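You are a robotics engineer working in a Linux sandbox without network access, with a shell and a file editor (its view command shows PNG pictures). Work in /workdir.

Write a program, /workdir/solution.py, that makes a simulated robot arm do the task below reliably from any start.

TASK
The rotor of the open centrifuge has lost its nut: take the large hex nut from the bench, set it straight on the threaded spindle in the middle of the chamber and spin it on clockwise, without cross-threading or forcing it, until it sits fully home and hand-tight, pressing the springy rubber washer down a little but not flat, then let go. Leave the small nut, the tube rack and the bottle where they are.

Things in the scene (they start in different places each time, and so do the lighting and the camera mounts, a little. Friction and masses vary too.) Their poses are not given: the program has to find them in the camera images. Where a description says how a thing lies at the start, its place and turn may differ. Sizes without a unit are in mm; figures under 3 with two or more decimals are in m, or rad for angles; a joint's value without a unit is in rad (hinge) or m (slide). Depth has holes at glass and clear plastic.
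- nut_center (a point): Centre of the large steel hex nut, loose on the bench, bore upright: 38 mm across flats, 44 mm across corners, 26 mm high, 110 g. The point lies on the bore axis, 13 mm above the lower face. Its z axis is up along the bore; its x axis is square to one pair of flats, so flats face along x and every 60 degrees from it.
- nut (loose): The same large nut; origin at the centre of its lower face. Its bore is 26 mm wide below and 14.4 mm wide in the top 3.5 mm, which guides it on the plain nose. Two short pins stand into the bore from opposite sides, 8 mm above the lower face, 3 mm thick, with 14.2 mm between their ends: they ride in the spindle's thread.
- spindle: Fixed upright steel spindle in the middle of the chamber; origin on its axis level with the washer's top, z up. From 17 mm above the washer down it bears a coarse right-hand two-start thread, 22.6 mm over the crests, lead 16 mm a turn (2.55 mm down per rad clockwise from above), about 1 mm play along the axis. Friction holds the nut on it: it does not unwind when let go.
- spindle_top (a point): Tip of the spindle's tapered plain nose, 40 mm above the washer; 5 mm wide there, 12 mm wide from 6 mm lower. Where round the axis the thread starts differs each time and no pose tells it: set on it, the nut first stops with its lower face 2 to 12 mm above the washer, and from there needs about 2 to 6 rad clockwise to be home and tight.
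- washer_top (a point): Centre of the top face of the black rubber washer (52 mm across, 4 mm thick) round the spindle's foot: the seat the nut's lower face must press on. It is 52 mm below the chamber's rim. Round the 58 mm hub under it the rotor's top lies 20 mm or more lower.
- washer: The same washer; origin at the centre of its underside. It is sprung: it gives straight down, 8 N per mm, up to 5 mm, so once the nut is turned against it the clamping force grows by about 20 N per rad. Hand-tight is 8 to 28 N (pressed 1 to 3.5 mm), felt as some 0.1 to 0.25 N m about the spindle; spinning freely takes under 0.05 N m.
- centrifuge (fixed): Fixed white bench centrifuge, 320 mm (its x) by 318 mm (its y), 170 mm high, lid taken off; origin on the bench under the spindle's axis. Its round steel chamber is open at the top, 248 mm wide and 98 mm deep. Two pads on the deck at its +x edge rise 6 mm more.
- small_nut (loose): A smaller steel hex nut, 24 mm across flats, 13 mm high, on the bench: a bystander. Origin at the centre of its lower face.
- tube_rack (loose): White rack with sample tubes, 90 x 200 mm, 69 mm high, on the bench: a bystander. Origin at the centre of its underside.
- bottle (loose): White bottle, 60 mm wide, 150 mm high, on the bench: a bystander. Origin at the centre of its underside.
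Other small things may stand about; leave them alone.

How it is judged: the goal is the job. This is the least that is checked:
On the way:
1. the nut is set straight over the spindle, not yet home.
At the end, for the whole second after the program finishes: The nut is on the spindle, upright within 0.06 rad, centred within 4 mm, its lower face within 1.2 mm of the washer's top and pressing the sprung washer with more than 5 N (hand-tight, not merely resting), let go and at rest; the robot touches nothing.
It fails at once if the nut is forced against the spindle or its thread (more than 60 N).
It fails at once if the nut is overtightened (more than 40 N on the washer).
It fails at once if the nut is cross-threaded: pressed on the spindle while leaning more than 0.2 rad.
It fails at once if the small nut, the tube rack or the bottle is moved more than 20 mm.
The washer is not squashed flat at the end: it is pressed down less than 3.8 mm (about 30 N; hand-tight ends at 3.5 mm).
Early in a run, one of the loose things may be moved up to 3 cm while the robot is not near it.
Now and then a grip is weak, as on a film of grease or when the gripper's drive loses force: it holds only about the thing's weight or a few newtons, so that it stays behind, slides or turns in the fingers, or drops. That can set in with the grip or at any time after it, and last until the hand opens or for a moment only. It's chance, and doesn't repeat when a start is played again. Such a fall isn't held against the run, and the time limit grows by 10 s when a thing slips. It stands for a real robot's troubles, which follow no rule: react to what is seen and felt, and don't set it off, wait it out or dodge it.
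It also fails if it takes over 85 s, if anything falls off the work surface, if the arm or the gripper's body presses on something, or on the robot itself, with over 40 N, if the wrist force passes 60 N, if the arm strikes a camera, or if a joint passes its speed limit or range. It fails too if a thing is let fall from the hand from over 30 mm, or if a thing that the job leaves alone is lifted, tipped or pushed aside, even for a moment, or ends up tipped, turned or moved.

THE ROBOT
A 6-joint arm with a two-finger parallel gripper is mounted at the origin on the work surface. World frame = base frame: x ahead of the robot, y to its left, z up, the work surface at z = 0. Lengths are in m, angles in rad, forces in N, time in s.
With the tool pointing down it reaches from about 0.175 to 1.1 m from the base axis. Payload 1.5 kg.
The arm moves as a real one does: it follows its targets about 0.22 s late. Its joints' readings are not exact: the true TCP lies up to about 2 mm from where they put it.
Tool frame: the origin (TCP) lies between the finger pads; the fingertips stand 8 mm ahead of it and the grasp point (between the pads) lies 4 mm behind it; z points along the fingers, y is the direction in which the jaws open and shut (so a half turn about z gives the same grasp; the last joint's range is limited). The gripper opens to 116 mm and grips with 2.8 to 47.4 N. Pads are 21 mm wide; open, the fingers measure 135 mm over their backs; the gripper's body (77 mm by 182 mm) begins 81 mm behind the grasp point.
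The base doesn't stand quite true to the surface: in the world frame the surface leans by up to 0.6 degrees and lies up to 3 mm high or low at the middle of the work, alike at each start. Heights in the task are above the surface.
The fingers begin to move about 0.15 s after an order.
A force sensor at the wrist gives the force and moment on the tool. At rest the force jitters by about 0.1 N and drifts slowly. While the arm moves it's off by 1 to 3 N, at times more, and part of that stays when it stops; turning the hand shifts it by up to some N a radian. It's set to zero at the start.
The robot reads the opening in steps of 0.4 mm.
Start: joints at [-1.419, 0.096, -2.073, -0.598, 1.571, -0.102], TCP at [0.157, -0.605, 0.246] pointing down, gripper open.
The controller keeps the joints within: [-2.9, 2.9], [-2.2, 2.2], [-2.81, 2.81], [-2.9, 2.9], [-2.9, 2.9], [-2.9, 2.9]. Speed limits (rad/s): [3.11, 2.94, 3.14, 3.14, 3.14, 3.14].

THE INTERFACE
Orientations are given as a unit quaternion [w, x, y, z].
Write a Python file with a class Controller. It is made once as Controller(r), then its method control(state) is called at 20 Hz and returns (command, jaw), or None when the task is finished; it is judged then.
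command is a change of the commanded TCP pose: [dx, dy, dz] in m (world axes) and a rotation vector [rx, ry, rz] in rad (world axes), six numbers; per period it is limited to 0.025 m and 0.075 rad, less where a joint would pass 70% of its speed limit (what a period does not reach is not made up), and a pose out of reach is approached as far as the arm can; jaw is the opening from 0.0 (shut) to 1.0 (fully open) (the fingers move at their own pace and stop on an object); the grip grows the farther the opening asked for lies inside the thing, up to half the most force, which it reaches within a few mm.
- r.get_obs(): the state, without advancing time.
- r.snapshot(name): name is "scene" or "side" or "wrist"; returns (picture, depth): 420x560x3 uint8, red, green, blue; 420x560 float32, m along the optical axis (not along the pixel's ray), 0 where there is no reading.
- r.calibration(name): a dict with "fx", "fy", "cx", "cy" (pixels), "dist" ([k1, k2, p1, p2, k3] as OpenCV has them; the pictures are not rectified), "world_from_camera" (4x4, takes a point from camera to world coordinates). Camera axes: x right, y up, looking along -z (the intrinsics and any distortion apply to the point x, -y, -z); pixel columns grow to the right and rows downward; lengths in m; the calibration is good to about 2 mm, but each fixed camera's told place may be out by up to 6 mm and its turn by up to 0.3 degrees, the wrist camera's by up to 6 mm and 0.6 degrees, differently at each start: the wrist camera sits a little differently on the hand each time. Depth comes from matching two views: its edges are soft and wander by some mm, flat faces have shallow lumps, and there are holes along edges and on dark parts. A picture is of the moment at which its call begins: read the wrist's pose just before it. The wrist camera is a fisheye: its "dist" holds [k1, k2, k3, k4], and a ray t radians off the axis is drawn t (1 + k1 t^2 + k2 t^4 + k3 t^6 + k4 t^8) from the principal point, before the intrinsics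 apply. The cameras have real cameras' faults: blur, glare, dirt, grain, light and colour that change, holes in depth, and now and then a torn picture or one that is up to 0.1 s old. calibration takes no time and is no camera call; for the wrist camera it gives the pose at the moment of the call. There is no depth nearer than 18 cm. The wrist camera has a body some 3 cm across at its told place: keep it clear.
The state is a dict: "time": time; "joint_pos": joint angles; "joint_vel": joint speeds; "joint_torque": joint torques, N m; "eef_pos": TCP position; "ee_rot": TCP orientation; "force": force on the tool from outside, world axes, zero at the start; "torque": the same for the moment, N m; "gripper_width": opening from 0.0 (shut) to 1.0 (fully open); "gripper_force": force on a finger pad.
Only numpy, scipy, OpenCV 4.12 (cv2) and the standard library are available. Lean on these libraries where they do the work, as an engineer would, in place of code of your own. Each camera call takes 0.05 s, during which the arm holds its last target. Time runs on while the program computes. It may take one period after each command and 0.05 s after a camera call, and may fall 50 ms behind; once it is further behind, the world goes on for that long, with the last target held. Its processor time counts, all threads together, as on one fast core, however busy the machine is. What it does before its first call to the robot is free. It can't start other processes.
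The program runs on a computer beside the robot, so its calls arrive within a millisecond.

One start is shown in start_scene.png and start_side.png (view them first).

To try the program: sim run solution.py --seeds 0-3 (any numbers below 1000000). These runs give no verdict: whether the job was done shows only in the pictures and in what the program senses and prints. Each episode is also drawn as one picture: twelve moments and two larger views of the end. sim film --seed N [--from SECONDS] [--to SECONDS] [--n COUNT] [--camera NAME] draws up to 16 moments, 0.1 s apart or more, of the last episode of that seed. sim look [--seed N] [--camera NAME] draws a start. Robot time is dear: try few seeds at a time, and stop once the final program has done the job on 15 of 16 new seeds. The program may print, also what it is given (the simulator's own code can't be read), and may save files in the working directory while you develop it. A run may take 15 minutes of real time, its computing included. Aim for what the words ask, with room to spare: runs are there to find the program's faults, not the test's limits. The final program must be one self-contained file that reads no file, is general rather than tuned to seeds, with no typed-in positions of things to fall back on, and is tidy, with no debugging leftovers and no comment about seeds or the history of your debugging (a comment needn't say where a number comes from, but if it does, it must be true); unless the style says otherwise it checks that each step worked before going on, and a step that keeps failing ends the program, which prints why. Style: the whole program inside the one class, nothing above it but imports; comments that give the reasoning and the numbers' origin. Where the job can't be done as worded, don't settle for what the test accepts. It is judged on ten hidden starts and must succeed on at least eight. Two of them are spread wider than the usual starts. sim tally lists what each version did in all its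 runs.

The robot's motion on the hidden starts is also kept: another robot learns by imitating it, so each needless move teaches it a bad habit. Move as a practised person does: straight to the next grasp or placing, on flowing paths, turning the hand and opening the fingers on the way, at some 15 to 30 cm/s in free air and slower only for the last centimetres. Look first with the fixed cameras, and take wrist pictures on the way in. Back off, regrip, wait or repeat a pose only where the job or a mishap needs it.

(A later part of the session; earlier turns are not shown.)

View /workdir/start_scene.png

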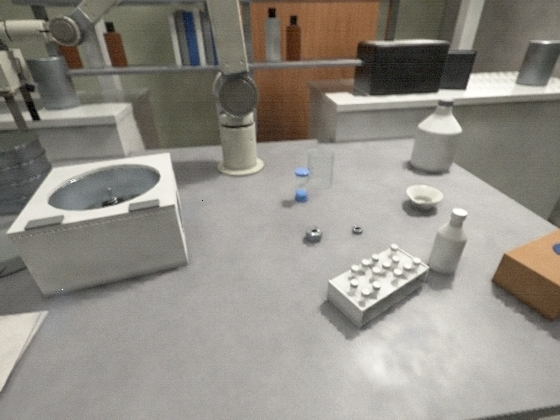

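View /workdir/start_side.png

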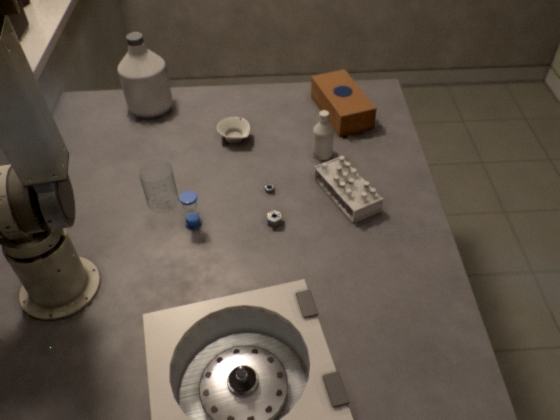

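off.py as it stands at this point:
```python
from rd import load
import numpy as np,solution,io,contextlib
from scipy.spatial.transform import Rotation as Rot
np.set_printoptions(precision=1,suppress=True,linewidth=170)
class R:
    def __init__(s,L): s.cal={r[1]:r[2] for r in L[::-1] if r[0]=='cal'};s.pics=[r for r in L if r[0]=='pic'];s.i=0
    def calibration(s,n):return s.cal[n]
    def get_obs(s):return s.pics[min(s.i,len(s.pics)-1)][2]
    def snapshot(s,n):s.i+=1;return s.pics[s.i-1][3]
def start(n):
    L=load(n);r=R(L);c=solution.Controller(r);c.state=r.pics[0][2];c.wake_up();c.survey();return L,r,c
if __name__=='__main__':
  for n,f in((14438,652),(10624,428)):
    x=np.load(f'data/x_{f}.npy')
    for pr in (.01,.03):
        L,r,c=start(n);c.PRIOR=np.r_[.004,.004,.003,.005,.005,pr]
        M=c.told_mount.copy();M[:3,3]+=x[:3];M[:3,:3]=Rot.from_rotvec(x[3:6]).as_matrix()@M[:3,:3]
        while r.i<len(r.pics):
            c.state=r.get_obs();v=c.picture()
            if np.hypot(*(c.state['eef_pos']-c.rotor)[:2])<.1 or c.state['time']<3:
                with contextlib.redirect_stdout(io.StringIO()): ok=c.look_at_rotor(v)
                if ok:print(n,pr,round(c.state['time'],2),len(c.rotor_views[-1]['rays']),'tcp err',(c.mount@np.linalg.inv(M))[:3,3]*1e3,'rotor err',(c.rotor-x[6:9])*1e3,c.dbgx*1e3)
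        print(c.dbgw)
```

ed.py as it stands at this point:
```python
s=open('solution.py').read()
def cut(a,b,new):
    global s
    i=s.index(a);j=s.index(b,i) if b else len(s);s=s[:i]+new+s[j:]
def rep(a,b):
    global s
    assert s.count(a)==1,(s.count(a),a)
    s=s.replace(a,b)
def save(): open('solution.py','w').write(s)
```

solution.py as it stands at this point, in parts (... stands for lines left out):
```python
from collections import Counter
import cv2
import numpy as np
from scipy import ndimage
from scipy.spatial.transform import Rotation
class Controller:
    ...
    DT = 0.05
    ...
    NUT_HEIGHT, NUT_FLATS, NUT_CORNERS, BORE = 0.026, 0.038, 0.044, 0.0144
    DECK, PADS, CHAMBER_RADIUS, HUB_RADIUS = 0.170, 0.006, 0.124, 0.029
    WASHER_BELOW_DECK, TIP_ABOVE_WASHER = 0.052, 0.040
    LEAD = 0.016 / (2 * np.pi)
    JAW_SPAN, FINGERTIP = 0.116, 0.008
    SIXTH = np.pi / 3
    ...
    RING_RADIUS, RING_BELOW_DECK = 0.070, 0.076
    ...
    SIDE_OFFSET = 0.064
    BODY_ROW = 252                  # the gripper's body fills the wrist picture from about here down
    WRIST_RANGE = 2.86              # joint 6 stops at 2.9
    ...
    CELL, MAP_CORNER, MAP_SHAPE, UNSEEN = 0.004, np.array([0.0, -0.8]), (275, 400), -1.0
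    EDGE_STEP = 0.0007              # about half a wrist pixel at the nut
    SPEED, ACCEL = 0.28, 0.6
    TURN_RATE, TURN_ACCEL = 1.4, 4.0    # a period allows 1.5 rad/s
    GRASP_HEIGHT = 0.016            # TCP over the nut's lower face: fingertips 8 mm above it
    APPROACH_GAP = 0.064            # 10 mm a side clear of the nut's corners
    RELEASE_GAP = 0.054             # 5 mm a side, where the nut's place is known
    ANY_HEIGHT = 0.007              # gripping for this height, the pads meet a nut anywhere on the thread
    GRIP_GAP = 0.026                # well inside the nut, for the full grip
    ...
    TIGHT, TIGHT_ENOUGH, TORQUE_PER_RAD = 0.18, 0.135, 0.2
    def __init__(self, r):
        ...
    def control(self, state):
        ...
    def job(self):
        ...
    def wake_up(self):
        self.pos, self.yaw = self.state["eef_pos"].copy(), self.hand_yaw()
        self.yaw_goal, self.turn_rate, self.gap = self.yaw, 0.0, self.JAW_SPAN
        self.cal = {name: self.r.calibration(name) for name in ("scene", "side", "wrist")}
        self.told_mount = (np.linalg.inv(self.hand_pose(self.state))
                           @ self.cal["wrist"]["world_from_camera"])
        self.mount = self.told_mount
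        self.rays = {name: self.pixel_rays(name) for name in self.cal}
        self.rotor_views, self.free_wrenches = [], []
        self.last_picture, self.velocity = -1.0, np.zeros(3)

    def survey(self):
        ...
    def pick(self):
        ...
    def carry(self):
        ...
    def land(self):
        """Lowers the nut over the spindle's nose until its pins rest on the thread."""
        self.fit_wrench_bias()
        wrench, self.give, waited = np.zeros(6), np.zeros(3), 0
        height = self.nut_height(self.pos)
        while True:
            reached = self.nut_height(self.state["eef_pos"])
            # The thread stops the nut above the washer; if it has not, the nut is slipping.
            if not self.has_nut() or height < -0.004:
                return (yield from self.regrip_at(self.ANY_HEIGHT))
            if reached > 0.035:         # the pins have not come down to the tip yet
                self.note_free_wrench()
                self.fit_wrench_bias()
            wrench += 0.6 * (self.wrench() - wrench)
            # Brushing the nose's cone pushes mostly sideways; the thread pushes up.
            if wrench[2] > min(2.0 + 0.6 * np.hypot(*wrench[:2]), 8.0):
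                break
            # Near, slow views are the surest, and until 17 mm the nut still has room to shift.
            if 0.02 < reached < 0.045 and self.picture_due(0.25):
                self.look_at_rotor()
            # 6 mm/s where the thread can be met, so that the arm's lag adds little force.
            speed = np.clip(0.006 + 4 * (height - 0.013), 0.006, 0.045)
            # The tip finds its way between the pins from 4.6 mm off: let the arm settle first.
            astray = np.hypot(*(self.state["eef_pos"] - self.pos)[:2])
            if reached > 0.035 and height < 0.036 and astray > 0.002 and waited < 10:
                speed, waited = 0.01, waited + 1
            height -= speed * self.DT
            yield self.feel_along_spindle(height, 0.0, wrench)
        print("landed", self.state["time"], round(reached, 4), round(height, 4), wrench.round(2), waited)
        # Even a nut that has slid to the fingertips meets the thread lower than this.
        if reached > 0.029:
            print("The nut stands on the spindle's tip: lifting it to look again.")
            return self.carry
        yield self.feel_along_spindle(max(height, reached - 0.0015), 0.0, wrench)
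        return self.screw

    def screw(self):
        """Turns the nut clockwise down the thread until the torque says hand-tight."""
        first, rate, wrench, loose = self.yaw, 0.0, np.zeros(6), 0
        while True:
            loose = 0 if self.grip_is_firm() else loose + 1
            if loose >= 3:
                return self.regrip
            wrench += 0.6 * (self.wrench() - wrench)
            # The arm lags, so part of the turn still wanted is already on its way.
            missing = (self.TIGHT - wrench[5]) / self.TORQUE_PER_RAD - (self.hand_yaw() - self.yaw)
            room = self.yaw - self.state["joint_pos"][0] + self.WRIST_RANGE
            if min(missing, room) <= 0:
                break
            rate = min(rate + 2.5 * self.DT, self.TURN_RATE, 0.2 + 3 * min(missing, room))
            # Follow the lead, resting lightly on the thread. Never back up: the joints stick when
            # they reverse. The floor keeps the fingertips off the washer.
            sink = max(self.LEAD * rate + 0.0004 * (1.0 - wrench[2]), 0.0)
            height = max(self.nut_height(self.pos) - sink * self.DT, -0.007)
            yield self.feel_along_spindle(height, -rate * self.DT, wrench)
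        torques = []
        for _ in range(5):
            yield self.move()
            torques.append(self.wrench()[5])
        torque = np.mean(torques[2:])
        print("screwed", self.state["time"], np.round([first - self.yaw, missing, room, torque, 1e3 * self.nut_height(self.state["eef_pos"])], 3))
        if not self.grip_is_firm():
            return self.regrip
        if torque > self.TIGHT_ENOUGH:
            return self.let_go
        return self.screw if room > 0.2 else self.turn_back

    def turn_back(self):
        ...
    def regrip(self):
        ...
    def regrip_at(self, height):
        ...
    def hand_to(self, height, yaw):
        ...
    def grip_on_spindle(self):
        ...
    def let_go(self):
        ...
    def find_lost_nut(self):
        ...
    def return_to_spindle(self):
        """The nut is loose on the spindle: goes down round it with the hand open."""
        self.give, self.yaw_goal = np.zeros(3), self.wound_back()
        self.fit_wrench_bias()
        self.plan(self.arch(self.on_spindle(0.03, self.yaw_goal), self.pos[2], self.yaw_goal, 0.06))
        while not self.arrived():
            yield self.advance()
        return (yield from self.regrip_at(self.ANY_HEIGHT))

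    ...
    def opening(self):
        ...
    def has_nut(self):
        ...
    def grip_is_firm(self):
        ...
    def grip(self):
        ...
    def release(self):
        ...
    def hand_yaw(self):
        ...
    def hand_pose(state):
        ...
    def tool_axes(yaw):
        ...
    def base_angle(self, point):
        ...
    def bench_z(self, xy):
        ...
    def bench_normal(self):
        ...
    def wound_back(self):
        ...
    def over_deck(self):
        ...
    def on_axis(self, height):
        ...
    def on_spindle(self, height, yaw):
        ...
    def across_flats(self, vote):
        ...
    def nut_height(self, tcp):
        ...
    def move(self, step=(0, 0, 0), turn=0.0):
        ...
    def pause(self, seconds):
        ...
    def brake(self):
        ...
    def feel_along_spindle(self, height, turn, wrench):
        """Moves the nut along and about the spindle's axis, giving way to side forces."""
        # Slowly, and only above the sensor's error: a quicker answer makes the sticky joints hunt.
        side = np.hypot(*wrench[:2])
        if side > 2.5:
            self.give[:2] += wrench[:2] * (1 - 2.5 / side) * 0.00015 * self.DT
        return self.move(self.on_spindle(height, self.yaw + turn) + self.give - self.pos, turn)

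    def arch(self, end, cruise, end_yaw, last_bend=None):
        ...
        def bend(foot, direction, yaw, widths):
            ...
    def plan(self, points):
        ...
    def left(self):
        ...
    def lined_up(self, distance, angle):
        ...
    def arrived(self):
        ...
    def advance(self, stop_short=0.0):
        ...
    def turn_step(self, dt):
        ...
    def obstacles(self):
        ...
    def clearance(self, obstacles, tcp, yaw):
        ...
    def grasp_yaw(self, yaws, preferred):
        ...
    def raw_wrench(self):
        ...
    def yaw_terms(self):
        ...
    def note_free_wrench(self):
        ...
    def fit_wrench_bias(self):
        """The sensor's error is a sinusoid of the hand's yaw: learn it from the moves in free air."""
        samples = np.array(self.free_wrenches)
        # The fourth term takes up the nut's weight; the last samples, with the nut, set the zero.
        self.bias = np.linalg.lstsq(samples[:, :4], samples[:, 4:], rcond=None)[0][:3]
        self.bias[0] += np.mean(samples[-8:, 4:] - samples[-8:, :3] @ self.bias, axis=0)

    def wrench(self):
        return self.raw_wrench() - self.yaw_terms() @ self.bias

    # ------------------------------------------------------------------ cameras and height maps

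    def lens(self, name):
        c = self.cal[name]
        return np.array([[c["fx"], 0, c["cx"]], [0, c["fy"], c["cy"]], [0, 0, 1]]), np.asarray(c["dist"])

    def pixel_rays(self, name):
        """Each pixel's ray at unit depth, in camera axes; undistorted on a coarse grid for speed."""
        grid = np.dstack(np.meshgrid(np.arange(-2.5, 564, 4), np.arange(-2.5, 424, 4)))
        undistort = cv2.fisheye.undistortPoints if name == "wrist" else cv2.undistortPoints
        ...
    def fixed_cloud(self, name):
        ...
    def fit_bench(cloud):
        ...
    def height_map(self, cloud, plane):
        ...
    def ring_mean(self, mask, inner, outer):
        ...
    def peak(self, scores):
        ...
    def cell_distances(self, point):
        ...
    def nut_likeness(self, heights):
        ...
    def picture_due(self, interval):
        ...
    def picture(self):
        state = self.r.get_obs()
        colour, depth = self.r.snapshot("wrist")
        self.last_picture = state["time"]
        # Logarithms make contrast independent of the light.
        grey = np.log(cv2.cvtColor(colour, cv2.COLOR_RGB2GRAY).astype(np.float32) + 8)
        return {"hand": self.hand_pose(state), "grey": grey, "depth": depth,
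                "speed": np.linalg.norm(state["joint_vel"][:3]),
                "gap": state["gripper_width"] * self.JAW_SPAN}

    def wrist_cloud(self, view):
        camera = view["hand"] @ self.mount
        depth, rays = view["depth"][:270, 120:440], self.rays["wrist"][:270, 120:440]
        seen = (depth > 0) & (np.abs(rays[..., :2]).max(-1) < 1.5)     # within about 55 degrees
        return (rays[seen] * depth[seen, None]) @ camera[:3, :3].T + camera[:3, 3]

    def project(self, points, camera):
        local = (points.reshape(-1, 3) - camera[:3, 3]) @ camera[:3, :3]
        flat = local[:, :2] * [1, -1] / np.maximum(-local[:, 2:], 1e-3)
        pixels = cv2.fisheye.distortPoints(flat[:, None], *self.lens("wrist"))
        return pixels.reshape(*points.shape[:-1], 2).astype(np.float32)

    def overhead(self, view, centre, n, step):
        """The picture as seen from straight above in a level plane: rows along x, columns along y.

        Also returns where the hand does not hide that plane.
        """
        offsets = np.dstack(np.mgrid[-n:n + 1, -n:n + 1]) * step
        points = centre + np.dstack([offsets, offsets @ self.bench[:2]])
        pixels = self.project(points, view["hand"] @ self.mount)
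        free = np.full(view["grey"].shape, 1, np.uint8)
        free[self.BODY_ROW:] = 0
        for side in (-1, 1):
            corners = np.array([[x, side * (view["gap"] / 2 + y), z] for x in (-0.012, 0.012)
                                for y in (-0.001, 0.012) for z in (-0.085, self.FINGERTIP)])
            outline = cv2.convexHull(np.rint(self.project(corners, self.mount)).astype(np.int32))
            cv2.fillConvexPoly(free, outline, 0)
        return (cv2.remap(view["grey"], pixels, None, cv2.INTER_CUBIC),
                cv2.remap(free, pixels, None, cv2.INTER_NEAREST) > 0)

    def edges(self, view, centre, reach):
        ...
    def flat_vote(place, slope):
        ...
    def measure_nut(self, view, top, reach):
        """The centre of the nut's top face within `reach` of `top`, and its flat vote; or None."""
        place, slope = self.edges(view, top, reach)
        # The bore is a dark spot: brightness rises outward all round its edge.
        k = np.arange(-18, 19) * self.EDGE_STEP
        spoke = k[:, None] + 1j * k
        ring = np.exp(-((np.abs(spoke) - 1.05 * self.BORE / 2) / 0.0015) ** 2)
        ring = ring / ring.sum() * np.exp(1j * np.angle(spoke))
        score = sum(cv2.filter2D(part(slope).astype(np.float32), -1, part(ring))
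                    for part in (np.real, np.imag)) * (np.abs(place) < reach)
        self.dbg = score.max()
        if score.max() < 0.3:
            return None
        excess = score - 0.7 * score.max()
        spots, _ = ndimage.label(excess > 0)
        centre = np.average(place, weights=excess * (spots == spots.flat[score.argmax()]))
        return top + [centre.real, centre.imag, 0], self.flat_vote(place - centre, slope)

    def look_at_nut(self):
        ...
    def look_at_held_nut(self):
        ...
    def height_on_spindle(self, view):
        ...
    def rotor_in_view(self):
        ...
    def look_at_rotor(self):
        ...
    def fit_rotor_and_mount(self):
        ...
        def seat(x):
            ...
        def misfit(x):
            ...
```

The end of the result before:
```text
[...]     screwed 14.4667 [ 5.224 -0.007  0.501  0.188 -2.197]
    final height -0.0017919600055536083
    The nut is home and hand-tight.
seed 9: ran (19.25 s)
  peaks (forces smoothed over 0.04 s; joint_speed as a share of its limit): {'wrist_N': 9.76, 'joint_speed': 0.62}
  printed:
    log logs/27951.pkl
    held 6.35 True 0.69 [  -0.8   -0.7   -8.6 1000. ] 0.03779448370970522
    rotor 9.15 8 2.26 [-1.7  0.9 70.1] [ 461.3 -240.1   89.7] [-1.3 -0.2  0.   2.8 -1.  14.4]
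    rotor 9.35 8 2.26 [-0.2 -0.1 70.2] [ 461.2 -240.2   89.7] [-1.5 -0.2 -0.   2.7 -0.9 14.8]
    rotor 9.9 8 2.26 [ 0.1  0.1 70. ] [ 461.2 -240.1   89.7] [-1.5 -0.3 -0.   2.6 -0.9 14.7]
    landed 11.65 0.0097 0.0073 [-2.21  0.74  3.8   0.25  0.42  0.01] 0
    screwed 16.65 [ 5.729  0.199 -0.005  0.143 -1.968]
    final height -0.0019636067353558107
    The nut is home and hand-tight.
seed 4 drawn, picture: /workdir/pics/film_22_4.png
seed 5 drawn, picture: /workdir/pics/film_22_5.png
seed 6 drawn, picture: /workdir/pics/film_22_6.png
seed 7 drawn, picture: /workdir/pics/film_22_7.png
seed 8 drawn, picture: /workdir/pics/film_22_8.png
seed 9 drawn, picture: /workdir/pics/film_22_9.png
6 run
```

```bash
cd /workdir; grep "seed.*ran\|^    nut" out.txt; python3 rd.py 30013 s a.png; echo; python3 rd.py 97441 s b.png; echo; python3 rd.py 96406 m c.png
```

View /workdir/a.png

View /workdir/b.png

View /workdir/c.png

```text
seed 4: ran (18.4 s)
    nut 3.4 [489.7 286.7  21. ] [0.88 0.72 0.31 0.5  2.07]
    nut 3.65 [490.3 286.6  21.2] [ 0.84  0.72  0.28 -0.52  2.09]
    nut 3.9 [490.5 287.   21.4] [0.85 0.79 0.32 0.51 3.13]
    nut 4.15 [490.2 287.7  21.3] [ 0.78  0.78  0.46 -0.48  3.16]
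    nut 4.4 [489.8 288.   21.2] [ 0.83  0.81  0.5  -0.52  3.15]
    nut 4.65 [489.2 287.8  21.1] [ 0.74  0.81  0.44 -0.51  3.15]
    nut 4.9 [488.4 287.4  21.2] [ 0.71  0.82  0.49 -0.49  3.16]
    nut 5.15 [487.9 286.8  21.2] [ 0.76  0.83  0.55 -0.51  3.16]
    nut 5.4 [487.5 286.3  21.2] [ 0.78  0.8   0.46 -0.52  3.16]
    nut 5.65 [487.4 285.9  21.2] [ 0.76  0.81  0.4  -0.52  3.15]
seed 5: ran (18.1 s)
    nut 3.3 [410.6 262.   21.2] [ 0.89  0.8   0.49 -0.26  1.31]
    nut 3.55 [410.7 262.5  21.5] [ 0.81  0.8   0.47 -0.27  1.31]
    nut 3.8 [384.8 274.1  21.6] [ 0.81  0.8   0.41 -0.28  2.35]
    nut 4.05 [384.3 274.4  21.7] [ 0.73  0.78  0.34 -0.26  2.35]
    nut 4.3 [383.3 275.   21.9] [ 0.71  0.8   0.49 -0.26  2.36]
    nut 4.55 [381.9 275.2  22. ] [ 0.85  0.78  0.45 -0.26  2.36]
    nut 4.8 [380.8 275.1  22. ] [ 0.82  0.78  0.36 -0.24  2.36]
    nut 5.05 [380.1 274.8  22. ] [ 0.85  0.74  0.36 -0.26  2.36]
    nut 5.3 [379.9 274.9  17.9] [ 0.84  0.7   0.49 -0.26  2.36]
seed 6: ran (18.67 s, 0.07 s of it while the program computed)
    nut 3.47 [467.2 298.2  29.4] [0.83 0.72 0.37 0.03 1.6 ]
    nut 3.72 [467.5 298.9  29.5] [0.83 0.76 0.46 0.03 1.6 ]
    nut 3.97 [467.2 299.8  29.8] [0.85 0.63 0.36 0.01 0.54]
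    nut 4.22 [467.  300.2  29.8] [0.87 0.63 0.27 0.04 0.55]
    nut 4.47 [467.4 300.8  29.8] [0.82 0.76 0.45 0.03 0.55]
    nut 4.72 [467.5 300.7  29.7] [0.85 0.79 0.49 0.03 0.55]
    nut 4.97 [467.8 300.5  29.7] [0.86 0.79 0.54 0.04 0.56]
    nut 5.22 [468.9 301.   24.5] [ 0.85  0.8   0.52 -0.01  0.54]
    nut 5.47 [468.4 299.7  29.6] [0.86 0.81 0.55 0.03 0.54]
seed 7: ran (19.2 s, 0.05 s of it while the program computed)
    nut 3.75 [460.4 388.6  25.7] [ 0.8   0.74  0.38 -0.29  2.33]
    nut 4.0 [460.2 388.7  26.2] [ 0.81  0.74  0.43 -0.31  2.31]
    nut 4.25 [459.9 389.1  26.4] [ 0.85  0.75  0.49 -0.29  1.27]
    nut 4.5 [459.3 389.4  26.6] [ 0.84  0.76  0.47 -0.32  1.26]
    nut 4.75 [458.8 389.3  26.6] [ 0.83  0.79  0.49 -0.33  1.26]
    nut 5.0 [458.9 389.6  26.6] [ 0.77  0.79  0.45 -0.33  1.25]
    nut 5.25 [459.5 389.8  26.6] [ 0.78  0.75  0.5  -0.31  1.25]
    nut 5.5 [460.2 390.   26.6] [ 0.74  0.77  0.46 -0.31  1.26]
    nut 5.75 [460.6 390.2  26.7] [ 0.73  0.75  0.52 -0.29  1.27]
seed 8: ran (17.07 s, 0.07 s of it while the program computed)
    nut 2.92 [463.8 152.1  23.6] [0.86 0.71 0.44 0.34 1.91]
    nut 3.17 [463.3 142.7  24. ] [0.8  0.73 0.53 0.32 1.9 ]
    nut 3.42 [463.2 142.4  24.2] [0.85 0.78 0.53 0.34 1.9 ]
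    nut 3.67 [462.9 142.4  24.4] [0.83 0.8  0.48 0.31 1.9 ]
    nut 3.92 [463.  142.7  24.2] [0.72 0.8  0.56 0.31 1.89]
    nut 4.17 [463.  142.9  24.3] [0.8  0.81 0.61 0.32 1.89]
    nut 4.42 [462.7 143.3  24.4] [0.82 0.82 0.63 0.34 1.9 ]
    nut 4.67 [462.5 143.6  24.4] [0.81 0.78 0.55 0.34 1.9 ]
seed 9: ran (19.25 s)
    nut 3.55 [549.3 325.3  27.1] [ 0.83  0.7   0.39 -0.35  1.22]
    nut 3.8 [554.4 333.8  25.1] [ 0.84  0.78  0.36 -0.32  1.24]
    nut 4.05 [549.6 325.5  27. ] [ 0.88  0.71  0.4  -0.33  0.19]
    nut 4.3 [549.6 325.3  26.9] [ 0.78  0.71  0.46 -0.34  0.19]
    nut 4.55 [549.6 325.2  26.8] [ 0.82  0.7   0.53 -0.33  0.19]
    nut 4.8 [549.7 324.8  26.8] [ 0.77  0.69  0.54 -0.34  0.19]
    nut 5.05 [549.7 324.3  26.8] [ 0.83  0.79  0.48 -0.34  0.19]
    nut 5.3 [549.4 323.9  26.9] [ 0.72  0.78  0.51 -0.34  0.19]
    nut 5.55 [549.3 323.8  26.9] [ 0.82  0.76  0.46 -0.3   0.2 ]
0.0 ['pick']; 6.1 ['pick', 'pause']; 6.2 ['pick', 'grip']; 6.6 ['carry']; 9.35 ['land']; 12.55 ['screw']; 15.8 ['let_go', 'release']; 16.1 ['let_go']; 16.85 ['let_go', 'pause']; 17.05 []; 
0.0 ['pick']; 5.6 ['pick', 'pause']; 5.7 ['pick', 'grip']; 6.1 ['carry']; 8.6 ['land']; 10.85 ['screw']; 15.5 ['let_go', 'release']; 15.8 ['let_go']; 16.55 ['let_go', 'pause']; 16.75 []; 
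0.0 ['pick']; 6.15 ['pick', 'pause']; 6.25 ['pick', 'grip']; 6.65 ['carry']; 9.65 ['land']; 12.25 ['screw']; 16.6 ['let_go', 'release']; 16.9 ['let_go']; 17.65 ['let_go', 'pause']; 17.85 [];
```

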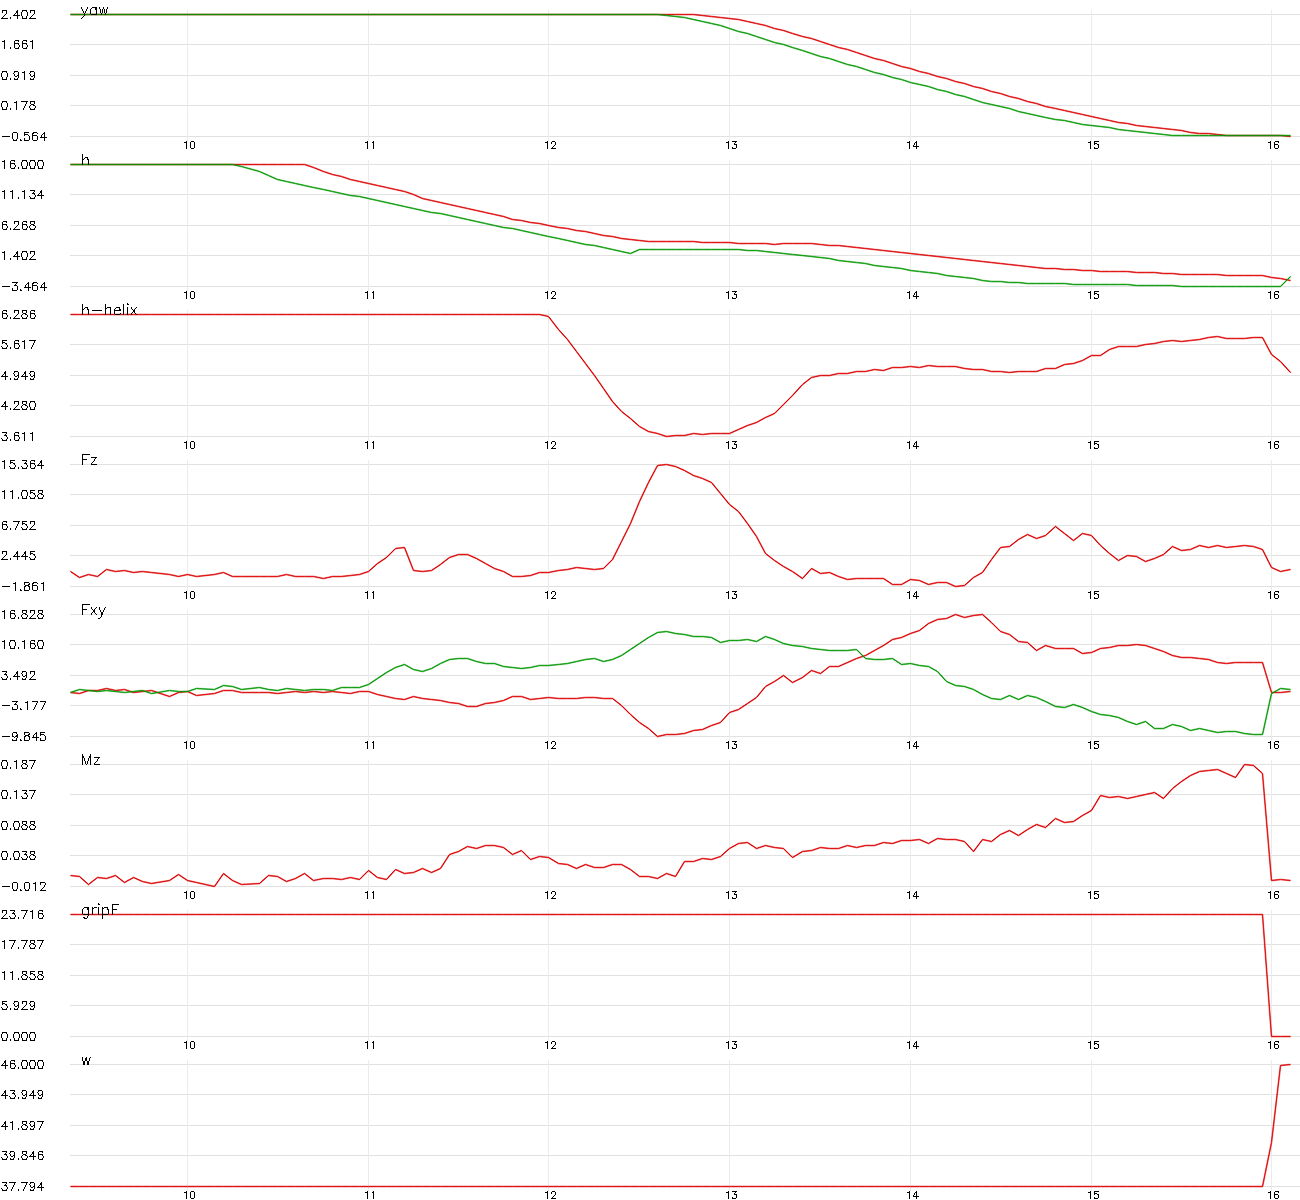

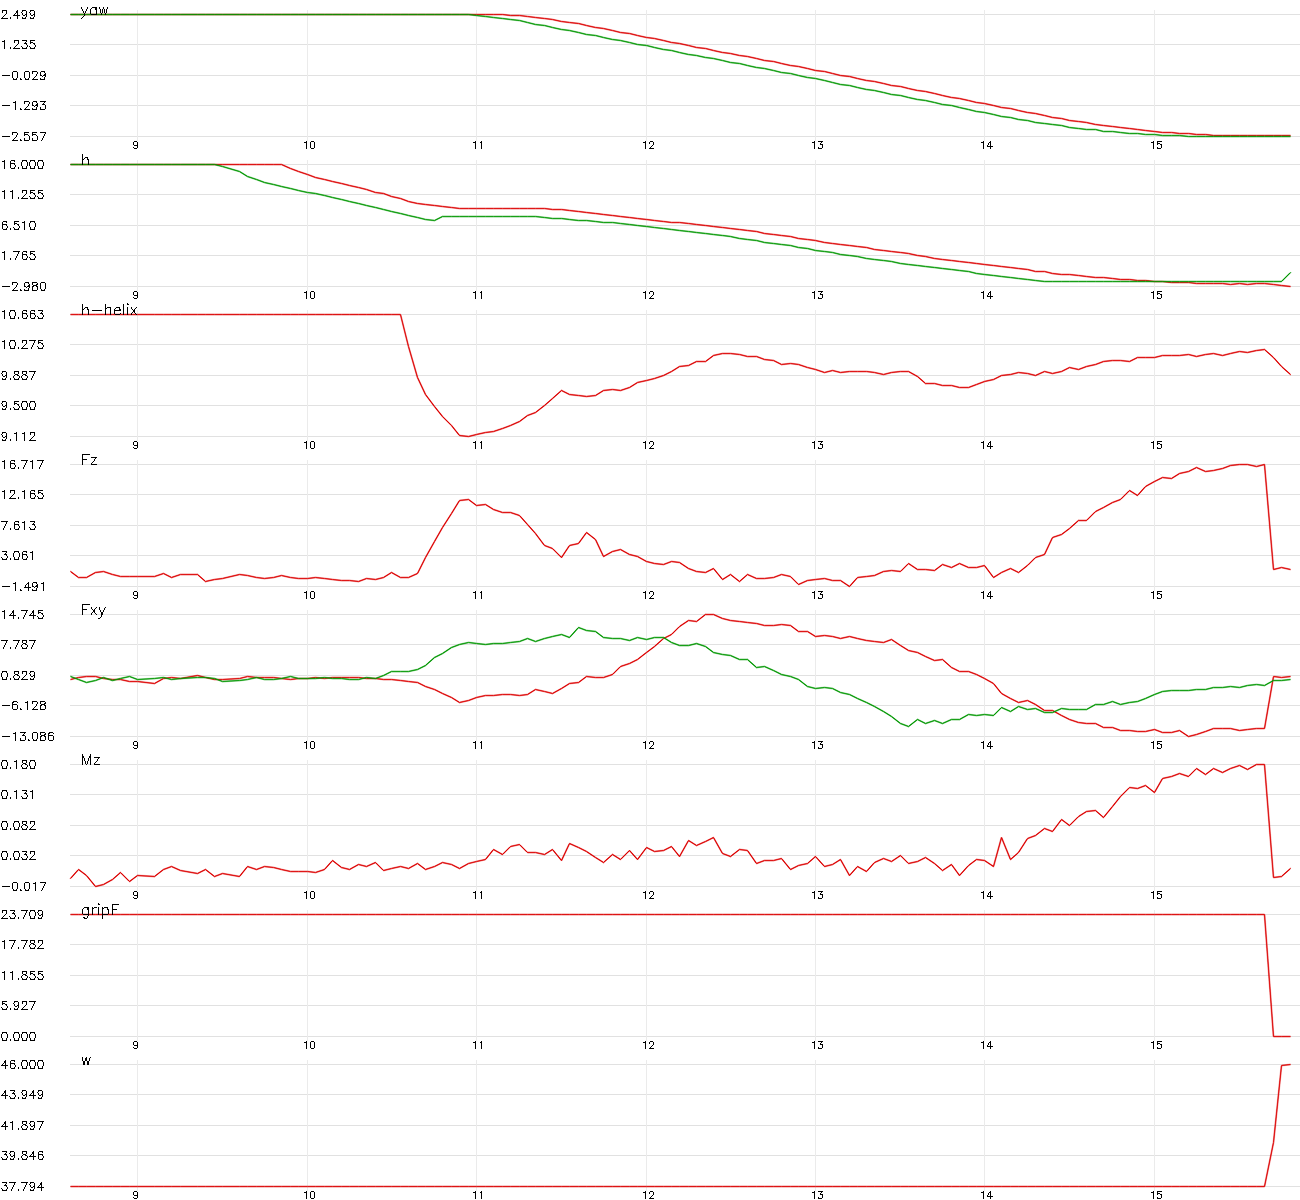

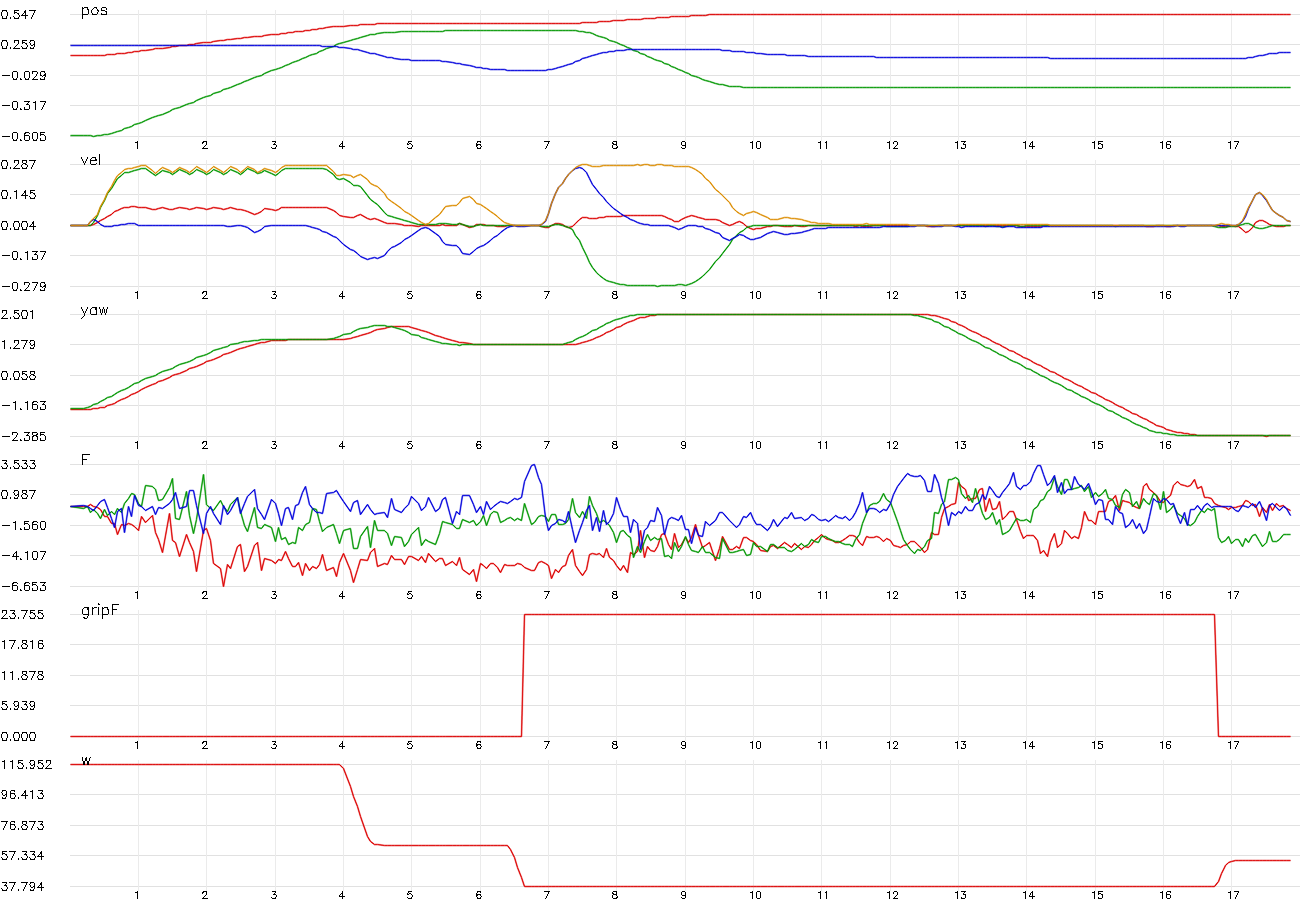

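```bash
cd /workdir; cat > v4.py <<'E'
from off import *
import cv2
rows=[]
for n in (30013,97441,15028,96406,29370,27951):
    L,r,c=start(n)
    steps=[x for x in L if x[0]=='step'];tt=np.array([s[1]['time'] for s in steps])
    S=[s for s in steps if s[2]['ph'][1:]==['screw']][10:];w=np.array([s[2]['w'] for s in S]);yaw=np.array([s[1]['joint_pos'][0]-s[1]['joint_pos'][5] for s in S])
    ft=np.c_[w[:,0]*np.cos(yaw)+w[:,1]*np.sin(yaw),w[:,0]*np.sin(yaw)-w[:,1]*np.cos(yaw)]
    c.nut_views=[];c.roomy_yaw=c.yaw_goal=1;c.left=lambda:0;o=[];held=False;V=[]
    while r.i<len(r.pics)-1:
        c.state=r.get_obs();t=c.state['time'];ph=steps[np.searchsorted(tt,t+1e-3)-1][2]['ph'] ;i=r.i
        with contextlib.redirect_stdout(io.StringIO()):
            if c.has_nut() and not held: v=c.picture();r.i-=1;c.look_at_held_nut();held=True;V.append(v)
            elif not held and np.hypot(*(c.state['eef_pos']-c.nut)[:2])<.2: c.look_at_nut()
            else:
                v=c.picture();r.i-=1;ok=c.look_at_rotor()
                if held: V.append(v)
    hp=(c.mount@c.held_in_camera)[:3]
    print(n,'Ftool',ft.mean(0),'held',hp*1e3,'mount',c.dbgx*1e3)
    for v in (V[0],V[-2],V[-1]):
        Z=6;im=np.exp(v['grey'])-8;im=im[190:270,230:310];im=np.clip(im/np.percentile(im,97)*230,0,255).astype(np.uint8)
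        im=cv2.cvtColor(cv2.resize(im,None,fx=Z,fy=Z,interpolation=cv2.INTER_CUBIC),cv2.COLOR_GRAY2BGR)
        def dots(P,cam,col):
            for q in (c.project(P,cam)-[230,190]+.5)*Z-.5: cv2.circle(im,tuple(np.rint(q).astype(int)),1,col,-1)
        a=np.arange(6)*np.pi/3;e=np.c_[np.cos(a),np.sin(a),0*a]
        dots(np.vstack([hp+e*.02194,hp+e*.0083,hp+e[[0,1,5]]*.02194+[0,0,.026]]),c.mount,(0,0,255))
        if v is not V[0]:
            a=np.arange(48)*np.pi/24;e=np.c_[np.cos(a),np.sin(a),0*a];dots(c.on_axis(0)+e*.026,v['hand']@c.mount,(0,255,0));dots(c.on_axis(.04)[None],v['hand']@c.mount,(0,255,255))
        o.append(im)
    rows.append(np.hstack(o))
cv2.imwrite('a.png',np.vstack(rows[:3]));cv2.imwrite('b.png',np.vstack(rows[3:]))
E
python3 v4.py
```

View /workdir/a.png

View /workdir/b.png

```text
30013 Ftool [10.3  5.8] held [-1.5  0.7 -8.8] mount [-1.5  2.1  0.   0.9  1.  20. ]
97441 Ftool [10.1  5.1] held [-2.8  0.2 -8.6] mount [-4.4 -0.5  0.   0.9 -2.  12.5]
15028 Ftool [5.7 1.6] held [-1.   0.5 -8.5] mount [ 0.4  0.   0.  -0.3  0.9 20. ]
96406 Ftool [-0.3  1.5] held [-1.6  0.2 -8.5] mount [-0.   2.9  0.   0.8  2.6 23.9]
29370 Ftool [-0.9  0.1] held [ 0.9 -0.9 -8.4] mount [ 0.5  3.1  0.   3.   0.6 14.3]
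27951 Ftool [0.5 0.3] held [-1.6 -1.2 -8.6] mount [-1.2 -0.4  0.   2.4 -1.5 14.7]
```

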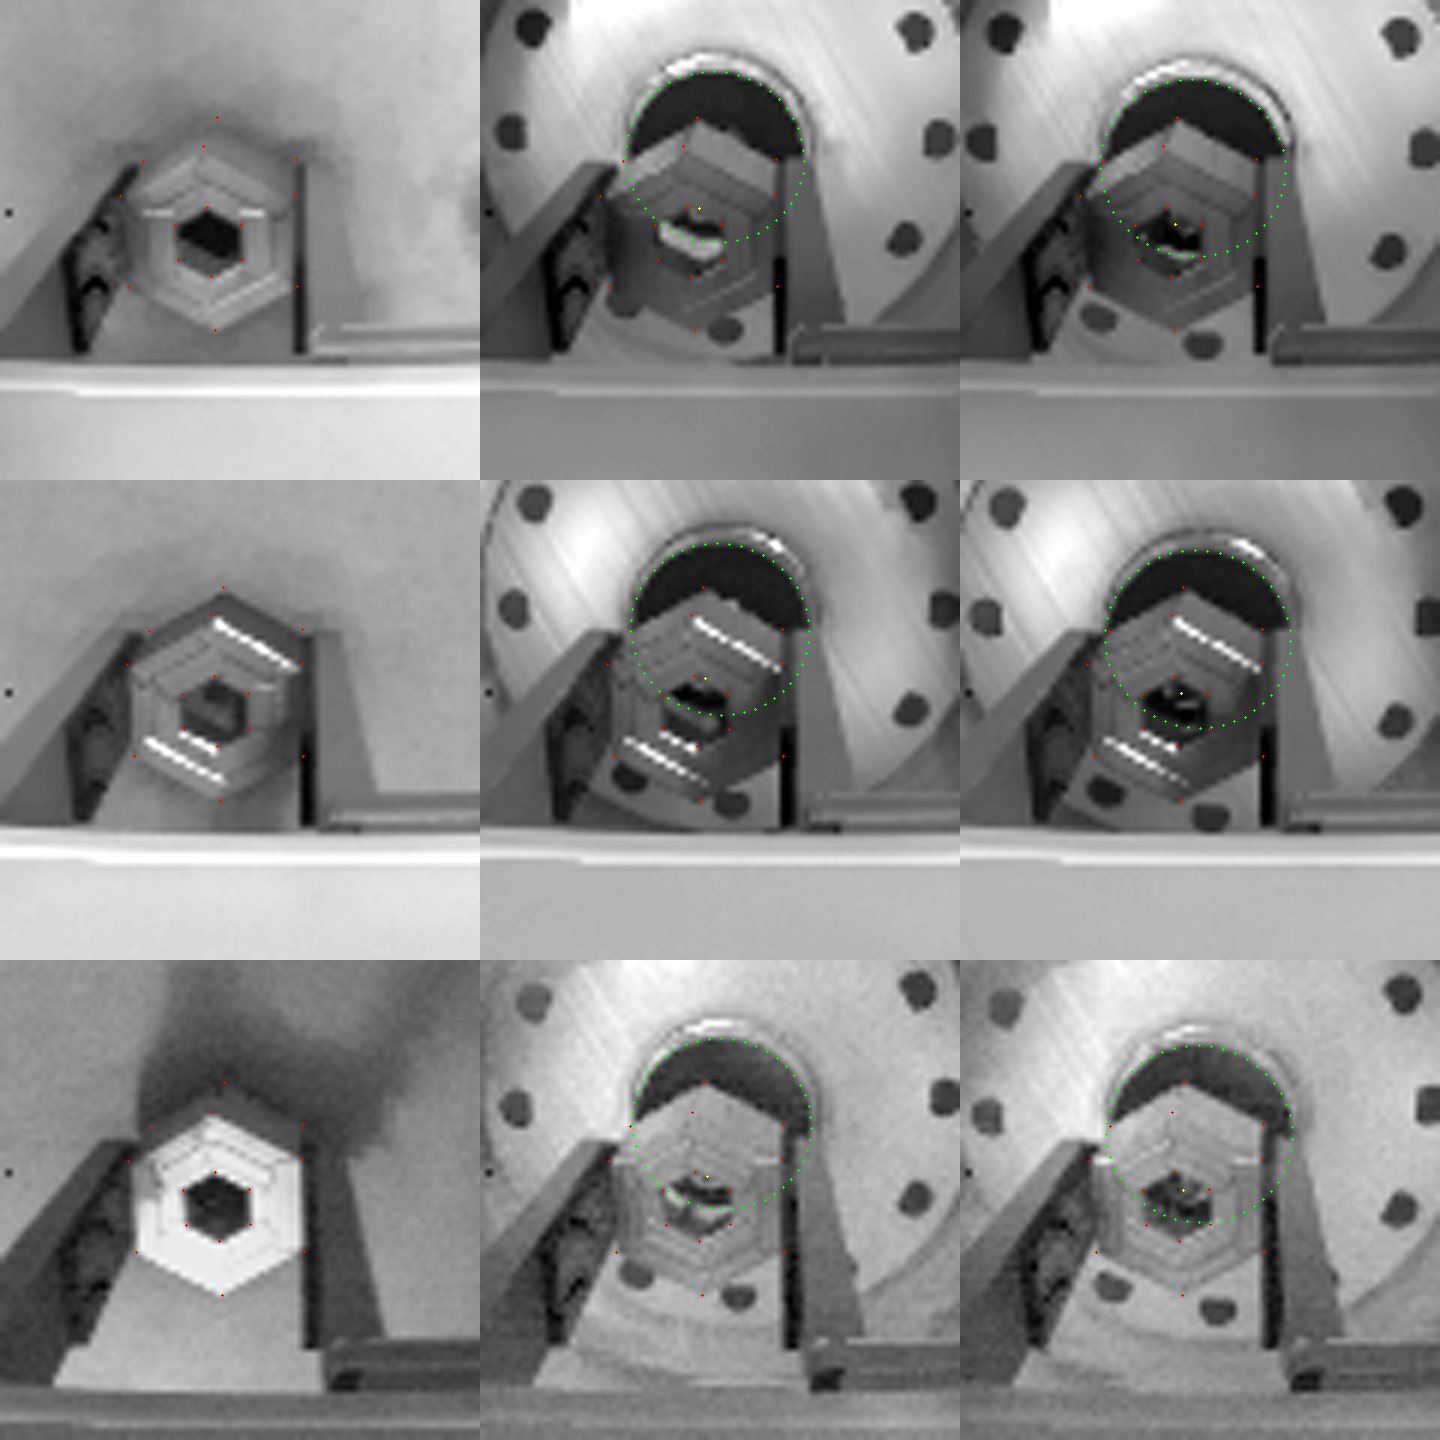

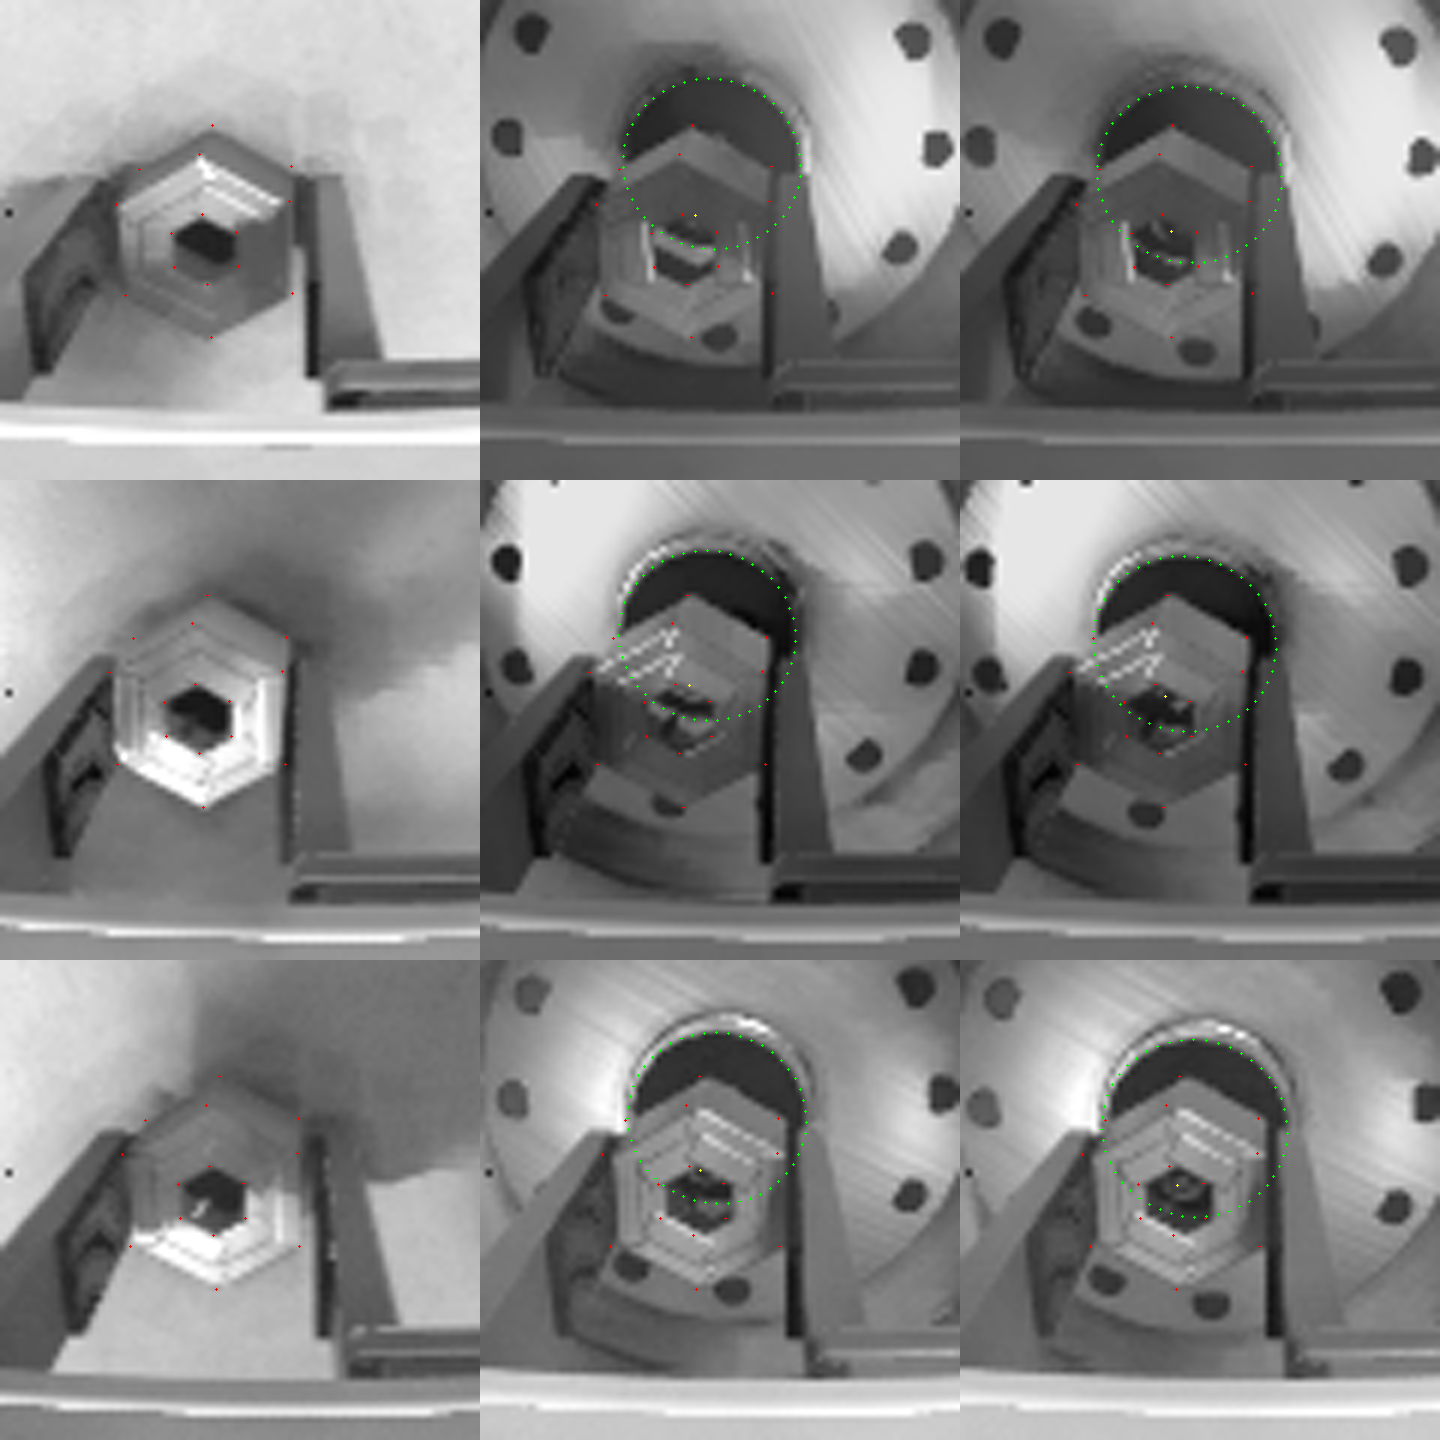

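```bash
cd /workdir; python3 - <<'E'
from ed import *
cut('''        return {"hand": self.hand_pose(state)''',"    def project(",'''        return {"hand": self.hand_pose(state), "grey": grey, "depth": depth,
                "free": self.free_of_hand(state["gripper_width"] * self.JAW_SPAN, depth.shape),
                "speed": np.linalg.norm(state["joint_vel"][:3])}

    def free_of_hand(self, gap, shape):
        """1 where the wrist picture shows neither the gripper's body nor a finger."""
        free = np.ones(shape, np.uint8)
        free[self.BODY_ROW:] = 0
        for side in (-1, 1):
            corners = np.array([[x, side * (gap / 2 + y), z] for x in (-0.012, 0.012)
                                for y in (-0.001, 0.012) for z in (-0.085, self.FINGERTIP)])
            outline = cv2.convexHull(np.rint(self.project(corners, self.mount)).astype(np.int32))
            cv2.fillConvexPoly(free, outline, 0)
        return free

    def wrist_cloud(self, view):
        """World points within about 55 degrees of the wrist camera's axis, without the fingers."""
        camera, rays, depth = view["hand"] @ self.mount, self.rays["wrist"], view["depth"]
        # Depth smears some pixels beyond a finger's outline.
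        seen = (depth > 0) & (cv2.erode(view["free"], np.ones((11, 11))) > 0) & self.wrist_middle
        return (rays[seen] * depth[seen, None]) @ camera[:3, :3].T + camera[:3, 3]

''')
rep('''        self.rotor_views, self.free''','''        lens = self.cal["wrist"]
        rows, columns = np.indices(self.rays["wrist"].shape[:2])
        self.wrist_middle = np.hypot(rows - lens["cy"], columns - lens["cx"]) < 1.05 * lens["fx"]
        self.rotor_views, self.free''')
cut('''        free = np.full(view["grey"]''','''        return (cv2.remap''',"")
rep("cv2.remap(free, pixels","cv2.remap(view[\"free\"], pixels")
rep('''        place, slope = self.edges(view, top, reach)
''','''        # Seen aslant, the bore's dark part is centred halfway down its 3.5 mm lip.
        place, slope = self.edges(view, top - [0, 0, 0.00175], reach)
''')
cut("        # Slowly, and only above","    def arch(",'''        # An error in the spindle's place stays put in the world; one in the nut's place turns with
        # the hand. Both are learned slowly, since a quick answer makes the sticky joints hunt.
        axes, side = self.tool_axes(self.yaw + turn), np.r_[wrench[:2], 0.0]
        push = side * (1 - 2.0 / max(np.linalg.norm(side), 2.0)) * self.DT
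        self.give += [0.00015 * push, 0.0003 * push @ axes]
        target = self.on_spindle(height, self.yaw + turn) + self.give[0] + axes @ self.give[1]
        return self.move(target - self.pos, turn)

''')
rep("giving way to side forces.","giving way to side forces over 2 N.")
rep("wrench, self.give, waited = np.zeros(6), np.zeros(3), 0","wrench, self.give, waited = np.zeros(6), np.zeros((2, 3)), 0")
rep("self.give, self.yaw_goal = np.zeros(3),","self.give, self.yaw_goal = np.zeros((2, 3)),")
rep("0.02 < reached < 0.045 and self.picture_due(0.25)","0.025 < reached < 0.045 and self.picture_due(0.3)")
rep("(self.TIGHT - wrench[5]) /","(self.TIGHT - self.tightness(wrench)) /")
cut("            # Follow the lead, resting","            height = max(self.nut_height(self.pos) - sink",'''            # Follow the lead, resting lightly on the thread. The joints stick when they reverse,
            # so back up only from a real push. The floor keeps the fingertips off the washer.
            sink = max(self.LEAD * rate + 0.0004 * (1.0 - wrench[2]), min(0.0003 * (7.0 - wrench[2]), 0))
''')
rep("torques.append(self.wrench()[5])","torques.append(self.tightness(self.wrench()))")
rep('''    def wrench(self):
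        return self.raw_wrench() - self.yaw_terms() @ self.bias
''','''    def wrench(self):
        return self.raw_wrench() - self.yaw_terms() @ self.bias

    @staticmethod
    def tightness(wrench):
        """The torque less the friction caused by the hand's own push: about 3 mN m a newton."""
        return wrench[5] - 0.003 * (max(np.hypot(*wrench[:2]) - 2, 0) + max(wrench[2] - 4, 0))
''')
save()
E
cat > v5.py <<'E'
from off import *
import cv2,sys
n=96406
L,r,c=start(n)
def tr(f,e,a):
    if f.f_code.co_name!='look_at_rotor':return
    def loc(f,e,a):
        if e=='return':
            l=f.f_locals;print(round(c.state['time'],2),a,f.f_lineno,len(l['peaks']),l.get('good',np.zeros(1)).sum(),np.abs(l.get('fit',0))*1e3)
            im=cv2.cvtColor(cv2.normalize(l['patch'],None,0,255,cv2.NORM_MINMAX).astype(np.uint8),cv2.COLOR_GRAY2BGR);im[~l['free']]//=2
            for i,j in l['peaks']:cv2.circle(im,(j,i),6,(0,0,255))
            O.append(im)
        return loc
    return loc
O=[]
while r.i<len(r.pics)-1:
    c.state=r.get_obs()
    if 3.2<c.state['time']<9: r.i+=1;continue
    sys.settrace(tr);c.look_at_rotor();sys.settrace(None)
cv2.imwrite('a.png',np.hstack(O[-6:]))
E
python3 v5.py | grep -v ^rotor
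```

View /workdir/a.png

```text
1.1 False 845 18 4 [18. 70.]
1.35 True 865 18 7 [ 9.  69.6]
1.6 True 865 30 10 [ 1.  70.5]
1.85 True 865 40 13 [ 1.5 70.8]
2.1 True 865 33 12 [ 1.9 70.6]
2.35 True 865 26 12 [ 3.  70.5]
2.6 True 865 23 12 [ 3.5 70.6]
2.85 True 865 24 7 [ 3.1 70.6]
9.35 True 865 13 7 [ 4.1 70. ]
9.55 True 865 19 7 [ 0.2 69.8]
10.1 True 865 26 8 [ 0.4 70. ]
10.35 True 865 25 9 [ 0.2 70. ]
10.6 True 865 23 8 [ 0.3 69.9]
```

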